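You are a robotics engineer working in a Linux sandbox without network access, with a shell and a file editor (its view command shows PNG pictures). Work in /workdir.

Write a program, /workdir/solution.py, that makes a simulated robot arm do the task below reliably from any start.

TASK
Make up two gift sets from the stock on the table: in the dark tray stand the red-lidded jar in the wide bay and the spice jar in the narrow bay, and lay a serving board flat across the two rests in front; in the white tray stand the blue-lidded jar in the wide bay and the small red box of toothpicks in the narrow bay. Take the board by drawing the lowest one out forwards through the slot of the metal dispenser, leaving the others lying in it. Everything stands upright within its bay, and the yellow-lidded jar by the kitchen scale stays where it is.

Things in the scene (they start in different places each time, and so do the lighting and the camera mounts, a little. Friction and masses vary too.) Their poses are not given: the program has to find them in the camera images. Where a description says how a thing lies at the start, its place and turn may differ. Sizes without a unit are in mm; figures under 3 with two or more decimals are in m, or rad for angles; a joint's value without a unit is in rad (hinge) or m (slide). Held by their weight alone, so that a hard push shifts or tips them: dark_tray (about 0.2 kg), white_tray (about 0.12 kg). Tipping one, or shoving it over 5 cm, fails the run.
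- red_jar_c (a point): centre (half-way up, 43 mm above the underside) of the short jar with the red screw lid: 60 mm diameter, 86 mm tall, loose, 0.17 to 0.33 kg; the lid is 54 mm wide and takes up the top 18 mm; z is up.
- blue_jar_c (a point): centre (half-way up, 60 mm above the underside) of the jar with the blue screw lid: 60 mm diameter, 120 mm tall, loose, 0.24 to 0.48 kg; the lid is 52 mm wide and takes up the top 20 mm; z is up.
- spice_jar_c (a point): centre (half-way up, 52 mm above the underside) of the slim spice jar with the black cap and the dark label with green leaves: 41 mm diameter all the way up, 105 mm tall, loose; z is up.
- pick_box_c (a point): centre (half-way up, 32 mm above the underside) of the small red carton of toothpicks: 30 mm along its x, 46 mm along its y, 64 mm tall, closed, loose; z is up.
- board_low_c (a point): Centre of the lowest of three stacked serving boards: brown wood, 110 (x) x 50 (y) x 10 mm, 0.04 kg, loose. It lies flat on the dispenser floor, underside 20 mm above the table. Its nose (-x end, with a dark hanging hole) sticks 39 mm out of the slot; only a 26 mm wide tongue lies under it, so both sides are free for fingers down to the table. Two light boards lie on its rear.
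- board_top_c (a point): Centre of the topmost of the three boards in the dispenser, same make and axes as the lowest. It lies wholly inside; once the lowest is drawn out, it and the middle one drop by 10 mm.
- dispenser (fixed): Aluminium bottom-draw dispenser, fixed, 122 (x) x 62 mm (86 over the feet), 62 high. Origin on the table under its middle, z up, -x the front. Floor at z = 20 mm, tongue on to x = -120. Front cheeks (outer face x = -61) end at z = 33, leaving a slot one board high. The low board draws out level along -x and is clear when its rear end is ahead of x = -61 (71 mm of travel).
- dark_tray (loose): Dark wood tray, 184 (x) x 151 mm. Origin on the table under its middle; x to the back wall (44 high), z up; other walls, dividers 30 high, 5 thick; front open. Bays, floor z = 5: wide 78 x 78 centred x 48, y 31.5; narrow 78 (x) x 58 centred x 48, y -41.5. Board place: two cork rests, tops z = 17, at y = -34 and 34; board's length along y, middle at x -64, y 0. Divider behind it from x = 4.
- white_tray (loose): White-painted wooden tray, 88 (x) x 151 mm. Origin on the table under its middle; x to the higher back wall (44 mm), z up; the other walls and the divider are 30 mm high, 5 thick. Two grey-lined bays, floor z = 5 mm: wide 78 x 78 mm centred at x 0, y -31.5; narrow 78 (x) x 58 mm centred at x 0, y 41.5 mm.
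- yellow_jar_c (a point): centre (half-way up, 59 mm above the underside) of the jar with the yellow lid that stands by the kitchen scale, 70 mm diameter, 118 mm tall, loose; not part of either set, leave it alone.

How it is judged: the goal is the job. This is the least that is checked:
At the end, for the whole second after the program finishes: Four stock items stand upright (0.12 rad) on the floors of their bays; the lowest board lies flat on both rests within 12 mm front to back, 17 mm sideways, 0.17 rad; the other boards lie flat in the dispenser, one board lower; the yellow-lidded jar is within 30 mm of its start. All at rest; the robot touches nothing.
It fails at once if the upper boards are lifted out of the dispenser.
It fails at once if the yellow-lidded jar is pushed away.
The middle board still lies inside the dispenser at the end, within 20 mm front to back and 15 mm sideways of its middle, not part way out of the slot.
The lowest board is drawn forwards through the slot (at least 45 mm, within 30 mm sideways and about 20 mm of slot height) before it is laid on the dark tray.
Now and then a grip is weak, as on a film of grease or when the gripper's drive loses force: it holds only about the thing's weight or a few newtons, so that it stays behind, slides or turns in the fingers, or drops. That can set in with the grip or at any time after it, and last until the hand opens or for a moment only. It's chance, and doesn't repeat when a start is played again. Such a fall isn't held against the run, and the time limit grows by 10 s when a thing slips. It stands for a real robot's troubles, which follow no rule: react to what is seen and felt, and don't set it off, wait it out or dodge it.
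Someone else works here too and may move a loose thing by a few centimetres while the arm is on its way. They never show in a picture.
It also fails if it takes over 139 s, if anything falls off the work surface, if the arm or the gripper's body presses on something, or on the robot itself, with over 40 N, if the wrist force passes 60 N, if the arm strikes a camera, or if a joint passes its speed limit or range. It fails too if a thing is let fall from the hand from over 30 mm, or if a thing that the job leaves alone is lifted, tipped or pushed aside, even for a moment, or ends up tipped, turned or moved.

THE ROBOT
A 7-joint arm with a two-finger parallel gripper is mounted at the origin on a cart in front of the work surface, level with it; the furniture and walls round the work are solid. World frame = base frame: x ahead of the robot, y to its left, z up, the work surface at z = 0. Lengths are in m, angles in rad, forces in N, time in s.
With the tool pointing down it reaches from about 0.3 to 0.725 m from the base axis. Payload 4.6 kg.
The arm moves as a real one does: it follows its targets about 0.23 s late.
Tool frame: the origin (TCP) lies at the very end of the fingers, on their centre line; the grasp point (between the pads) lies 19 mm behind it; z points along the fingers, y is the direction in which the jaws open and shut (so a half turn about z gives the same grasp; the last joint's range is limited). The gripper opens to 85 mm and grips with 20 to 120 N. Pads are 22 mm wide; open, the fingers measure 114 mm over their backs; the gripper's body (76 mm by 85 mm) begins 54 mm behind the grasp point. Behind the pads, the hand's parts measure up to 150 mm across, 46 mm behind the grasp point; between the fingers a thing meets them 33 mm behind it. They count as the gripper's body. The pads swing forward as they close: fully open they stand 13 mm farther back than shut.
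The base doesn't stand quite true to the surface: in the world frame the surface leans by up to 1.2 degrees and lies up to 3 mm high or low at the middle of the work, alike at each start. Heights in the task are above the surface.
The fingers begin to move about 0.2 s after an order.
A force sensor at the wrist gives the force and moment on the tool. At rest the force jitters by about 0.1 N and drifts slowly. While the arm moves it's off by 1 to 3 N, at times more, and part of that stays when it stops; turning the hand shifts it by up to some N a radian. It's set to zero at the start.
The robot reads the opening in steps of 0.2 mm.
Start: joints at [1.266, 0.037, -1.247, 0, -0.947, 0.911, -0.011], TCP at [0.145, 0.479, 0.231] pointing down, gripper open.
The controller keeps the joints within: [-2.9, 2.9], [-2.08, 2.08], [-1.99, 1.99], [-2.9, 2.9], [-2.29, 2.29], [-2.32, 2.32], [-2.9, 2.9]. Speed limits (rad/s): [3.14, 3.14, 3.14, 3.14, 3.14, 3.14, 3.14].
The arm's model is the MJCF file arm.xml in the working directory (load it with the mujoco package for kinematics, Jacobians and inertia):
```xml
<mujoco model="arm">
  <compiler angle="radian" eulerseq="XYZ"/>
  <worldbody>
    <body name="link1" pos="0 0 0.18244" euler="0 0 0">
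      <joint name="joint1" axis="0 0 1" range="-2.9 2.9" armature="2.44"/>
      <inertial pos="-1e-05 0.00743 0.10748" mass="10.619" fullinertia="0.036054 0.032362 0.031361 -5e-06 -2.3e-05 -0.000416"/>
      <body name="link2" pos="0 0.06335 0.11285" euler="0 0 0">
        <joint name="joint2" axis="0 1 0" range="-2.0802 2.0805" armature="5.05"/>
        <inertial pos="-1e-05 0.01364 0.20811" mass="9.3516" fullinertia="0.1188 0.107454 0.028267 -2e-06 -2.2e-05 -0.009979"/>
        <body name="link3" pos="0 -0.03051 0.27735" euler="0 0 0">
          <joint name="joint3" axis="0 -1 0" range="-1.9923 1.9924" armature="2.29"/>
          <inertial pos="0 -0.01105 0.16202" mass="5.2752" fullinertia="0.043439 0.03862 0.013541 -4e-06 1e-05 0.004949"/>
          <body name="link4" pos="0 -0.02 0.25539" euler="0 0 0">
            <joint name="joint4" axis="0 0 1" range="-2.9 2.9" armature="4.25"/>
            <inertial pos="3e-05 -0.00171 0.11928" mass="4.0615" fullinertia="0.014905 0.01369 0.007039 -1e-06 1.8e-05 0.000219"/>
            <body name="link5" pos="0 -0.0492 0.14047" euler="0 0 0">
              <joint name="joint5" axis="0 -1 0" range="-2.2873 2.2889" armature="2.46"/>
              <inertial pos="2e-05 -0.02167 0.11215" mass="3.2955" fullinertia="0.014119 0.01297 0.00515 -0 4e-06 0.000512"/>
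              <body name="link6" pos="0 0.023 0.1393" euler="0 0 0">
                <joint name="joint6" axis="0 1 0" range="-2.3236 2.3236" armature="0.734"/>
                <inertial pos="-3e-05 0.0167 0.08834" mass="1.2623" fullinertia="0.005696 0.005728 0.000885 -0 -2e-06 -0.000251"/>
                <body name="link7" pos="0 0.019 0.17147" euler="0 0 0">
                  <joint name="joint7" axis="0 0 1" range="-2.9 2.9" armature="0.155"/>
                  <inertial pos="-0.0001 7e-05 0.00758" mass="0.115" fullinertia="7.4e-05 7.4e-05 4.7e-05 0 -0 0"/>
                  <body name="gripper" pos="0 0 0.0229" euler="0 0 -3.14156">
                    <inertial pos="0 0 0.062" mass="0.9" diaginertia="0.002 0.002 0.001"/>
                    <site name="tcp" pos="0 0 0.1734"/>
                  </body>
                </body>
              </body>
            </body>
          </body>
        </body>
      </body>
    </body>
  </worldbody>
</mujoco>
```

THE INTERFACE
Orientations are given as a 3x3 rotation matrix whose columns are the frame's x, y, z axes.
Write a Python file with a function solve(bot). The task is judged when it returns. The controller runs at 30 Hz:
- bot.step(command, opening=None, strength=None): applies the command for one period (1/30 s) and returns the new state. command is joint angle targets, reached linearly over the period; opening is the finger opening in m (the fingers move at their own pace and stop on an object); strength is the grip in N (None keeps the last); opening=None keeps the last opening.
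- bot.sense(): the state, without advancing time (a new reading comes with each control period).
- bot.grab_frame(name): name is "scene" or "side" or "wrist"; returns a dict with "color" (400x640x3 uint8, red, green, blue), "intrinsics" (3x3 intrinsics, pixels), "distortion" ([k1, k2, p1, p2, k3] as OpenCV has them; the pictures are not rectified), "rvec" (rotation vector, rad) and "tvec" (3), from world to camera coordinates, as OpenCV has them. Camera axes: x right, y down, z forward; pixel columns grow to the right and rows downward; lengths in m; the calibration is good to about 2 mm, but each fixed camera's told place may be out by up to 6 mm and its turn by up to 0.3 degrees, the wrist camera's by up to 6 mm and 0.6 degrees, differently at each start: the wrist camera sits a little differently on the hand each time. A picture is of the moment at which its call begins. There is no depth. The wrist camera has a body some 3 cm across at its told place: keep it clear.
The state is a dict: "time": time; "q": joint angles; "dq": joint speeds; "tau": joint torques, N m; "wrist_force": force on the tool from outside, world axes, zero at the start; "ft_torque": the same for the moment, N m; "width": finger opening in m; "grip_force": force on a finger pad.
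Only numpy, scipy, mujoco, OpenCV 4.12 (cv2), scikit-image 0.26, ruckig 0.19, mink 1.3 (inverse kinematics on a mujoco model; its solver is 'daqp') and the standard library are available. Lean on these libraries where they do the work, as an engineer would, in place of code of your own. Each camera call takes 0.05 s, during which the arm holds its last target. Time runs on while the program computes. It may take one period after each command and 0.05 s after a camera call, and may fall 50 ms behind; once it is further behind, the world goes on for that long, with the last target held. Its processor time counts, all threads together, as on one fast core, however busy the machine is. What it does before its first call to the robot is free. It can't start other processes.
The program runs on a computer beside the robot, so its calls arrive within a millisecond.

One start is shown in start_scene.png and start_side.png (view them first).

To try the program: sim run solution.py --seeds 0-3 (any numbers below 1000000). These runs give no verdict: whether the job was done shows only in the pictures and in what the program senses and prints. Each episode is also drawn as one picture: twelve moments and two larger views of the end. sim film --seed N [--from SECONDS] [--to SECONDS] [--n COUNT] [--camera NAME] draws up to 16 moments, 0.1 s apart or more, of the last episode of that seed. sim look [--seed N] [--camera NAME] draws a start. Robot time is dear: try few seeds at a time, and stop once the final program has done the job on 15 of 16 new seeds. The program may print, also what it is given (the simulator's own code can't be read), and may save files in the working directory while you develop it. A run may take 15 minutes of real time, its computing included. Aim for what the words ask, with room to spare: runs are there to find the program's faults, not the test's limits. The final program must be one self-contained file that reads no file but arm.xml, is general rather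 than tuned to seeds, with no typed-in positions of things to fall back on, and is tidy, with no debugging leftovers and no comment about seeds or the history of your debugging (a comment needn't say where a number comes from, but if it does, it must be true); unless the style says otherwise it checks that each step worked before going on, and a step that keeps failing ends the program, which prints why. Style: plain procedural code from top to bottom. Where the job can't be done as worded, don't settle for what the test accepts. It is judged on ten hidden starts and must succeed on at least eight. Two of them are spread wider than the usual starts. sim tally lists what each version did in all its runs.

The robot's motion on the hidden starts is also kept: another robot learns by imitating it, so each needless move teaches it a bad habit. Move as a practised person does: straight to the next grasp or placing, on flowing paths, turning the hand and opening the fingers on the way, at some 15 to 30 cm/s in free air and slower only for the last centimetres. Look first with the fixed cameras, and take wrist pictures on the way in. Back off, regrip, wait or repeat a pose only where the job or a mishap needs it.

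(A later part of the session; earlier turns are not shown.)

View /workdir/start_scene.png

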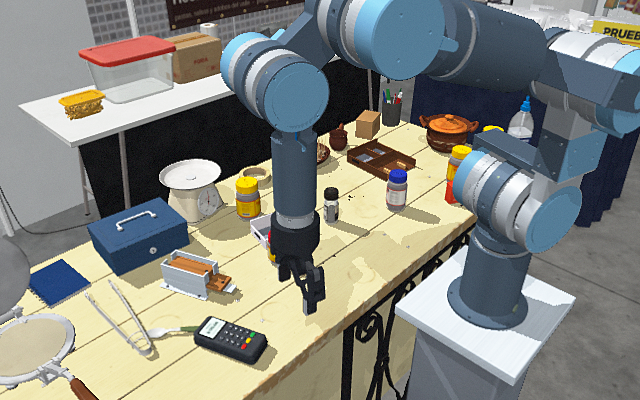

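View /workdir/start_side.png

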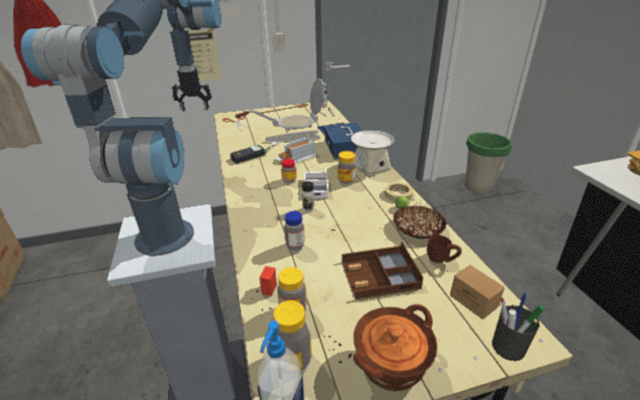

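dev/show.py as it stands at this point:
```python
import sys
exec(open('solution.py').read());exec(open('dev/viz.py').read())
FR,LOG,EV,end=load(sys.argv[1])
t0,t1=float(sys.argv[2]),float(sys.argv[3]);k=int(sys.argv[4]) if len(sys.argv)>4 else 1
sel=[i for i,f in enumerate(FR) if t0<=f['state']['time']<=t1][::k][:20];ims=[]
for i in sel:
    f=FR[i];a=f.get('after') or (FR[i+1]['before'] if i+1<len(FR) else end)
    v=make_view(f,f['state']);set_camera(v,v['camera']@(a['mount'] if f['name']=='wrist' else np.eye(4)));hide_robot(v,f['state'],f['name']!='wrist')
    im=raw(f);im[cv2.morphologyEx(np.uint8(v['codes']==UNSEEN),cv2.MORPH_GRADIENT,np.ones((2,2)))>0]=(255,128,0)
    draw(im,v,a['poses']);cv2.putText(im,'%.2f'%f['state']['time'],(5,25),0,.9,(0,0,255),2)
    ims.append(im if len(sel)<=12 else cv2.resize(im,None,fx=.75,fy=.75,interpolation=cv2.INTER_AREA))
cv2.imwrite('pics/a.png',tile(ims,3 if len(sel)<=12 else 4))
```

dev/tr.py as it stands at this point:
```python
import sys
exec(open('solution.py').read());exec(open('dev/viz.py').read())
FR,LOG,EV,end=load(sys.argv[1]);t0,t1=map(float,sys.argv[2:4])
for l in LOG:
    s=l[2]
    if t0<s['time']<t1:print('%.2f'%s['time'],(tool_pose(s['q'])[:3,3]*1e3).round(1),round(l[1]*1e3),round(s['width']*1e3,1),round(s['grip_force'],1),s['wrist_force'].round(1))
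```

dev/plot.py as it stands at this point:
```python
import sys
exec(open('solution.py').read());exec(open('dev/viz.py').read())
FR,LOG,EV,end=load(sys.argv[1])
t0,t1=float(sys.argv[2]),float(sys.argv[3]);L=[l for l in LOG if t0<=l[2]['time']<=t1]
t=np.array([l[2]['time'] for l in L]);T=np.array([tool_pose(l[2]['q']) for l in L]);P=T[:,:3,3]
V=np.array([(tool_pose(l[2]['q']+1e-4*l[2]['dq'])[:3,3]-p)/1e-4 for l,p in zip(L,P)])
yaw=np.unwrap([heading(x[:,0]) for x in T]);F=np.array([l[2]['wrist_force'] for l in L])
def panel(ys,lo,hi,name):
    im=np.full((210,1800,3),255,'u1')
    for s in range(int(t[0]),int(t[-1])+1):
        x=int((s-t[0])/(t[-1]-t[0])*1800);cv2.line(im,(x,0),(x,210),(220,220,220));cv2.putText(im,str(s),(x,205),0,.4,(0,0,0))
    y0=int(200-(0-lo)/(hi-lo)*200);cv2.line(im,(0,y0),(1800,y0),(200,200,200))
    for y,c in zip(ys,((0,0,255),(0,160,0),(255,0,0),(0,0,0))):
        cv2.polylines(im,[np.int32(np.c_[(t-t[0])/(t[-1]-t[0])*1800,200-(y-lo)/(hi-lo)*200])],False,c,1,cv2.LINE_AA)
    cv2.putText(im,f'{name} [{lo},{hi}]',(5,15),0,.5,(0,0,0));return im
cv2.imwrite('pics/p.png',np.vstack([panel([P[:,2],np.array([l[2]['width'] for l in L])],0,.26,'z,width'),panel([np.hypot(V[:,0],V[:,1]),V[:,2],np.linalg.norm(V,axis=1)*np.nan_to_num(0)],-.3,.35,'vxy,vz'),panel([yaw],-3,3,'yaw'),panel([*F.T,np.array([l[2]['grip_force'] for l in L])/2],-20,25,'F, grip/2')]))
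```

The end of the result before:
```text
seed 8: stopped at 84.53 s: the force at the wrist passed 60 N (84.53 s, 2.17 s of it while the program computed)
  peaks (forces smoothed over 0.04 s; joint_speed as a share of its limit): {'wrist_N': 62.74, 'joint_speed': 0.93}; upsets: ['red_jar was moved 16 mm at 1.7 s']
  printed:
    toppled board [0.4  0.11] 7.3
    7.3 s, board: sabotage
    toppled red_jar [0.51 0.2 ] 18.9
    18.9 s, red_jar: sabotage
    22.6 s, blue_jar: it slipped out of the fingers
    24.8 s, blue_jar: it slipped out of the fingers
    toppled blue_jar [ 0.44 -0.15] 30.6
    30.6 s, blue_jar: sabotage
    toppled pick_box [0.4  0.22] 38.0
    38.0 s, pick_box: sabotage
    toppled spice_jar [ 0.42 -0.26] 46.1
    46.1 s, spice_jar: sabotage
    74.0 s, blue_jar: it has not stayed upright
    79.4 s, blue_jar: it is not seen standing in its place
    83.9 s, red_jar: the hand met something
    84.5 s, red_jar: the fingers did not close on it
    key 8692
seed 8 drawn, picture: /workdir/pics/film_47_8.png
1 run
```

```bash
cd /workdir && cp data/run_8692.pkl data/run_sabC.pkl; sim film --seed 8 --from 47 --to 84.5 --n 16 --camera side; python dev/show.py sabC 69 85 3; python dev/tr.py sabC 83.5 85; python dev/plot.py sabC 46 85;  python dev/tr.py sabC 21.8 25 | awk 'NR%2'
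```

View /workdir/pics/a.png

View /workdir/pics/p.png

```text
picture: /workdir/pics/part_2_8.png
83.53 [558.2 126.1 105.2] 85 85.0 0.0 [ 5.   0.7 -1.9]
83.61 [557.4 139.8  91. ] 85 85.0 0.0 [ 4.3  0.8 -3.2]
83.64 [556.9 144.4  84.6] 85 85.0 0.0 [ 5.   0.9 -3. ]
83.67 [556.4 148.2  78. ] 85 85.0 0.0 [ 4.3  1.  -2.6]
83.71 [556.  151.2  70.9] 85 85.0 0.0 [ 5.2  0.6 -3. ]
83.74 [555.6 153.4  63.6] 85 85.0 0.0 [ 4.5  0.9 -2.2]
83.78 [554.9 154.7  56.5] 85 85.0 0.0 [ 4.3  1.  -3.3]
83.81 [554.1 155.5  49.8] 85 85.0 0.0 [ 3.7  0.5 -3.3]
83.84 [553.8 156.   43.6] 85 85.0 0.0 [-6.9  5.3  7.6]
83.88 [553.9 156.3  38.8] 85 85.0 0.0 [ 2.   1.6 -2.2]
83.91 [554.  156.5  34.5] 85 85.0 0.0 [ 4.9  0.8 -5.1]
83.99 [553.  156.3  34.9] 85 85.0 0.0 [ 4.2  0.8 -2.7]
84.03 [552.9 156.   37.1] 85 85.0 0.0 [ 3.7  0.7 -2.5]
84.06 [553.1 155.9  39.1] 85 85.0 0.0 [ 3.8  0.9 -1.9]
84.09 [553.5 155.8  40.4] 85 85.0 0.0 [ 4.   0.3 -2.2]
84.12 [553.8 155.9  40.9] 85 85.0 0.0 [ 4.3  0.6 -1.9]
84.16 [553.9 155.8  40.6] 85 85.0 0.0 [ 4.1  0.2 -1.5]
84.19 [554.3 155.9  39.3] 85 85.0 0.0 [ 3.7 -0.3 -1.6]
84.22 [554.6 156.1  37.1] 85 85.0 0.0 [ 4.9  0.2 -1.9]
84.26 [554.5 156.2  34.2] 85 85.0 0.0 [ 4.6  0.5 -1. ]
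84.29 [554.3 156.2  31. ] 85 85.0 0.0 [ 5.2  0.1 -1.3]
84.33 [553.9 156.1  27.8] 44 85.0 0.0 [ 5.4  0.6 -2.3]
84.36 [553.6 156.   25. ] 44 85.0 6.3 [ 6.  -0.1  9.2]
84.39 [553.1 155.9  23.7] 44 85.0 17.5 [12.7  1.  32. ]
84.42 [552.9 155.9  23.2] 44 85.0 20.2 [12.9  1.1 37.5]
84.46 [553.  155.9  23. ] 44 85.0 21.0 [11.4  0.9 39.4]
84.49 [553.  155.9  22.8] 44 85.0 21.5 [10.9  0.9 40.5]
84.53 [552.8 155.6  23.2] 44 81.8 38.6 [ 11.4 -15.2  74.5]
21.83 [ 444.  -147.6   94.5] 42 85.0 0.0 [-0.4  5.8 -0.9]
21.90 [ 444.2 -147.7   93.1] 42 85.0 0.0 [-0.7  5.5  0. ]
21.97 [ 444.4 -147.8   92.6] 42 77.2 0.0 [-0.3  5.1 -0. ]
22.03 [ 444.5 -147.8   92.4] 42 68.1 0.0 [-0.3  5.3  0.2]
22.10 [ 444.6 -147.8   92.2] 42 58.6 0.0 [-0.8  5.4  0.3]
22.17 [ 444.8 -147.9   92.3] 42 51.0 19.8 [-1.7  3.7 19.5]
22.23 [ 444.9 -147.9   92.3] 42 51.0 19.6 [-2.6  5.1 17.2]
22.30 [ 445.  -147.9   92.4] 42 50.8 19.7 [-2.4  4.7 10.5]
22.37 [ 445.1 -148.    93.6] 42 50.8 16.4 [-0.3  5.2  0.2]
22.43 [ 444.6 -147.9   97.9] 42 50.8 11.0 [ 0.3  6.3 -1.1]
22.55 [ 444.5 -147.8  115.1] 42 48.5 11.3 [-0.5  5.8 -0.5]
22.62 [ 444.3 -147.7  127. ] 85 42.2 0.0 [0.2 5.6 0.3]
22.68 [ 442.5 -147.8  137. ] 85 42.1 0.0 [-0.4  6.1  1. ]
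22.75 [ 440.1 -148.3  141.3] 85 42.1 0.0 [-0.   4.8  0.2]
22.82 [ 437.4 -148.6  142.9] 85 45.5 0.0 [-0.3  4.9  0. ]
22.88 [ 435.  -149.   143.6] 85 55.1 0.0 [-0.2  5.9 -0.4]
22.95 [ 433.  -149.3  143.9] 85 64.8 0.0 [ 0.1  5.8 -0.5]
23.02 [ 431.5 -149.8  144.1] 85 74.1 0.0 [-0.3  6.6 -1.1]
23.13 [ 430.  -150.1  143.9] 85 85.0 0.0 [ 0.3  6.1 -0.1]
23.20 [ 429.8 -150.1  143.3] 85 85.0 0.0 [-0.   6.8  0.2]
23.27 [ 430.  -150.4  141.8] 85 85.0 0.0 [-0.1  6.1 -0.5]
23.33 [ 431.  -150.1  140.7] 85 85.0 0.0 [-0.9  5.6 -1.2]
23.45 [ 433.6 -149.3  139.5] 85 85.0 0.0 [-0.1  5.2 -0.6]
23.52 [ 435.  -149.2  139.2] 85 85.0 0.0 [-0.2  5.4 -0.3]
23.58 [ 436.6 -149.3  138.2] 85 85.0 0.0 [-0.7  5.5  1.2]
23.65 [ 438.3 -149.4  135. ] 85 85.0 0.0 [0.3 5.7 0.8]
23.77 [ 440.8 -149.4  122.2] 85 85.0 0.0 [0.3 5.3 0. ]
23.83 [ 442.4 -149.7  113.5] 85 85.0 0.0 [ 0.7  4.5 -1. ]
23.90 [ 443.1 -149.9  104.6] 85 85.0 0.0 [ 0.1  5.  -0.5]
23.97 [ 443.  -149.9   98. ] 42 85.0 0.0 [-0.7  5.4 -0.7]
24.03 [ 442.9 -149.9   94.4] 42 85.0 0.0 [-0.4  5.4 -0.3]
24.10 [ 443.  -149.9   93.1] 42 85.0 0.0 [ 0.   5.3 -0.2]
24.17 [ 443.1 -150.    92.6] 42 77.2 0.0 [-0.2  5.3 -0.1]
24.23 [ 443.2 -150.1   92.4] 42 68.1 0.0 [-0.2  5.6 -0.1]
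24.30 [ 443.2 -150.1   92.2] 42 58.6 0.0 [-0.1  5.4  0.1]
24.37 [ 443.4 -150.1   92.2] 42 51.0 19.9 [-0.9  5.9 16.6]
24.43 [ 443.5 -150.2   92.3] 42 51.0 19.9 [-1.8  5.8 15.4]
24.50 [ 443.5 -150.2   92.3] 42 51.0 19.5 [-1.9  5.9  9.6]
24.57 [ 443.7 -150.2   93.5] 42 50.8 16.0 [-0.4  5.6  0.7]
24.63 [ 443.2 -150.1   97.9] 42 50.8 9.4 [-0.2  6.3 -1.3]
24.75 [ 443.2 -150.3  115.6] 42 49.2 3.1 [-0.9  5.6 -0.5]
24.82 [ 443.4 -150.2  128.2] 85 42.2 0.0 [-0.2  4.5  0.2]
24.88 [ 442.3 -148.3  139.1] 85 42.1 0.0 [-0.1  5.6  1.9]
24.95 [ 439.3 -145.   144.4] 85 42.1 0.0 [-0.2  5.6  0.9]
```

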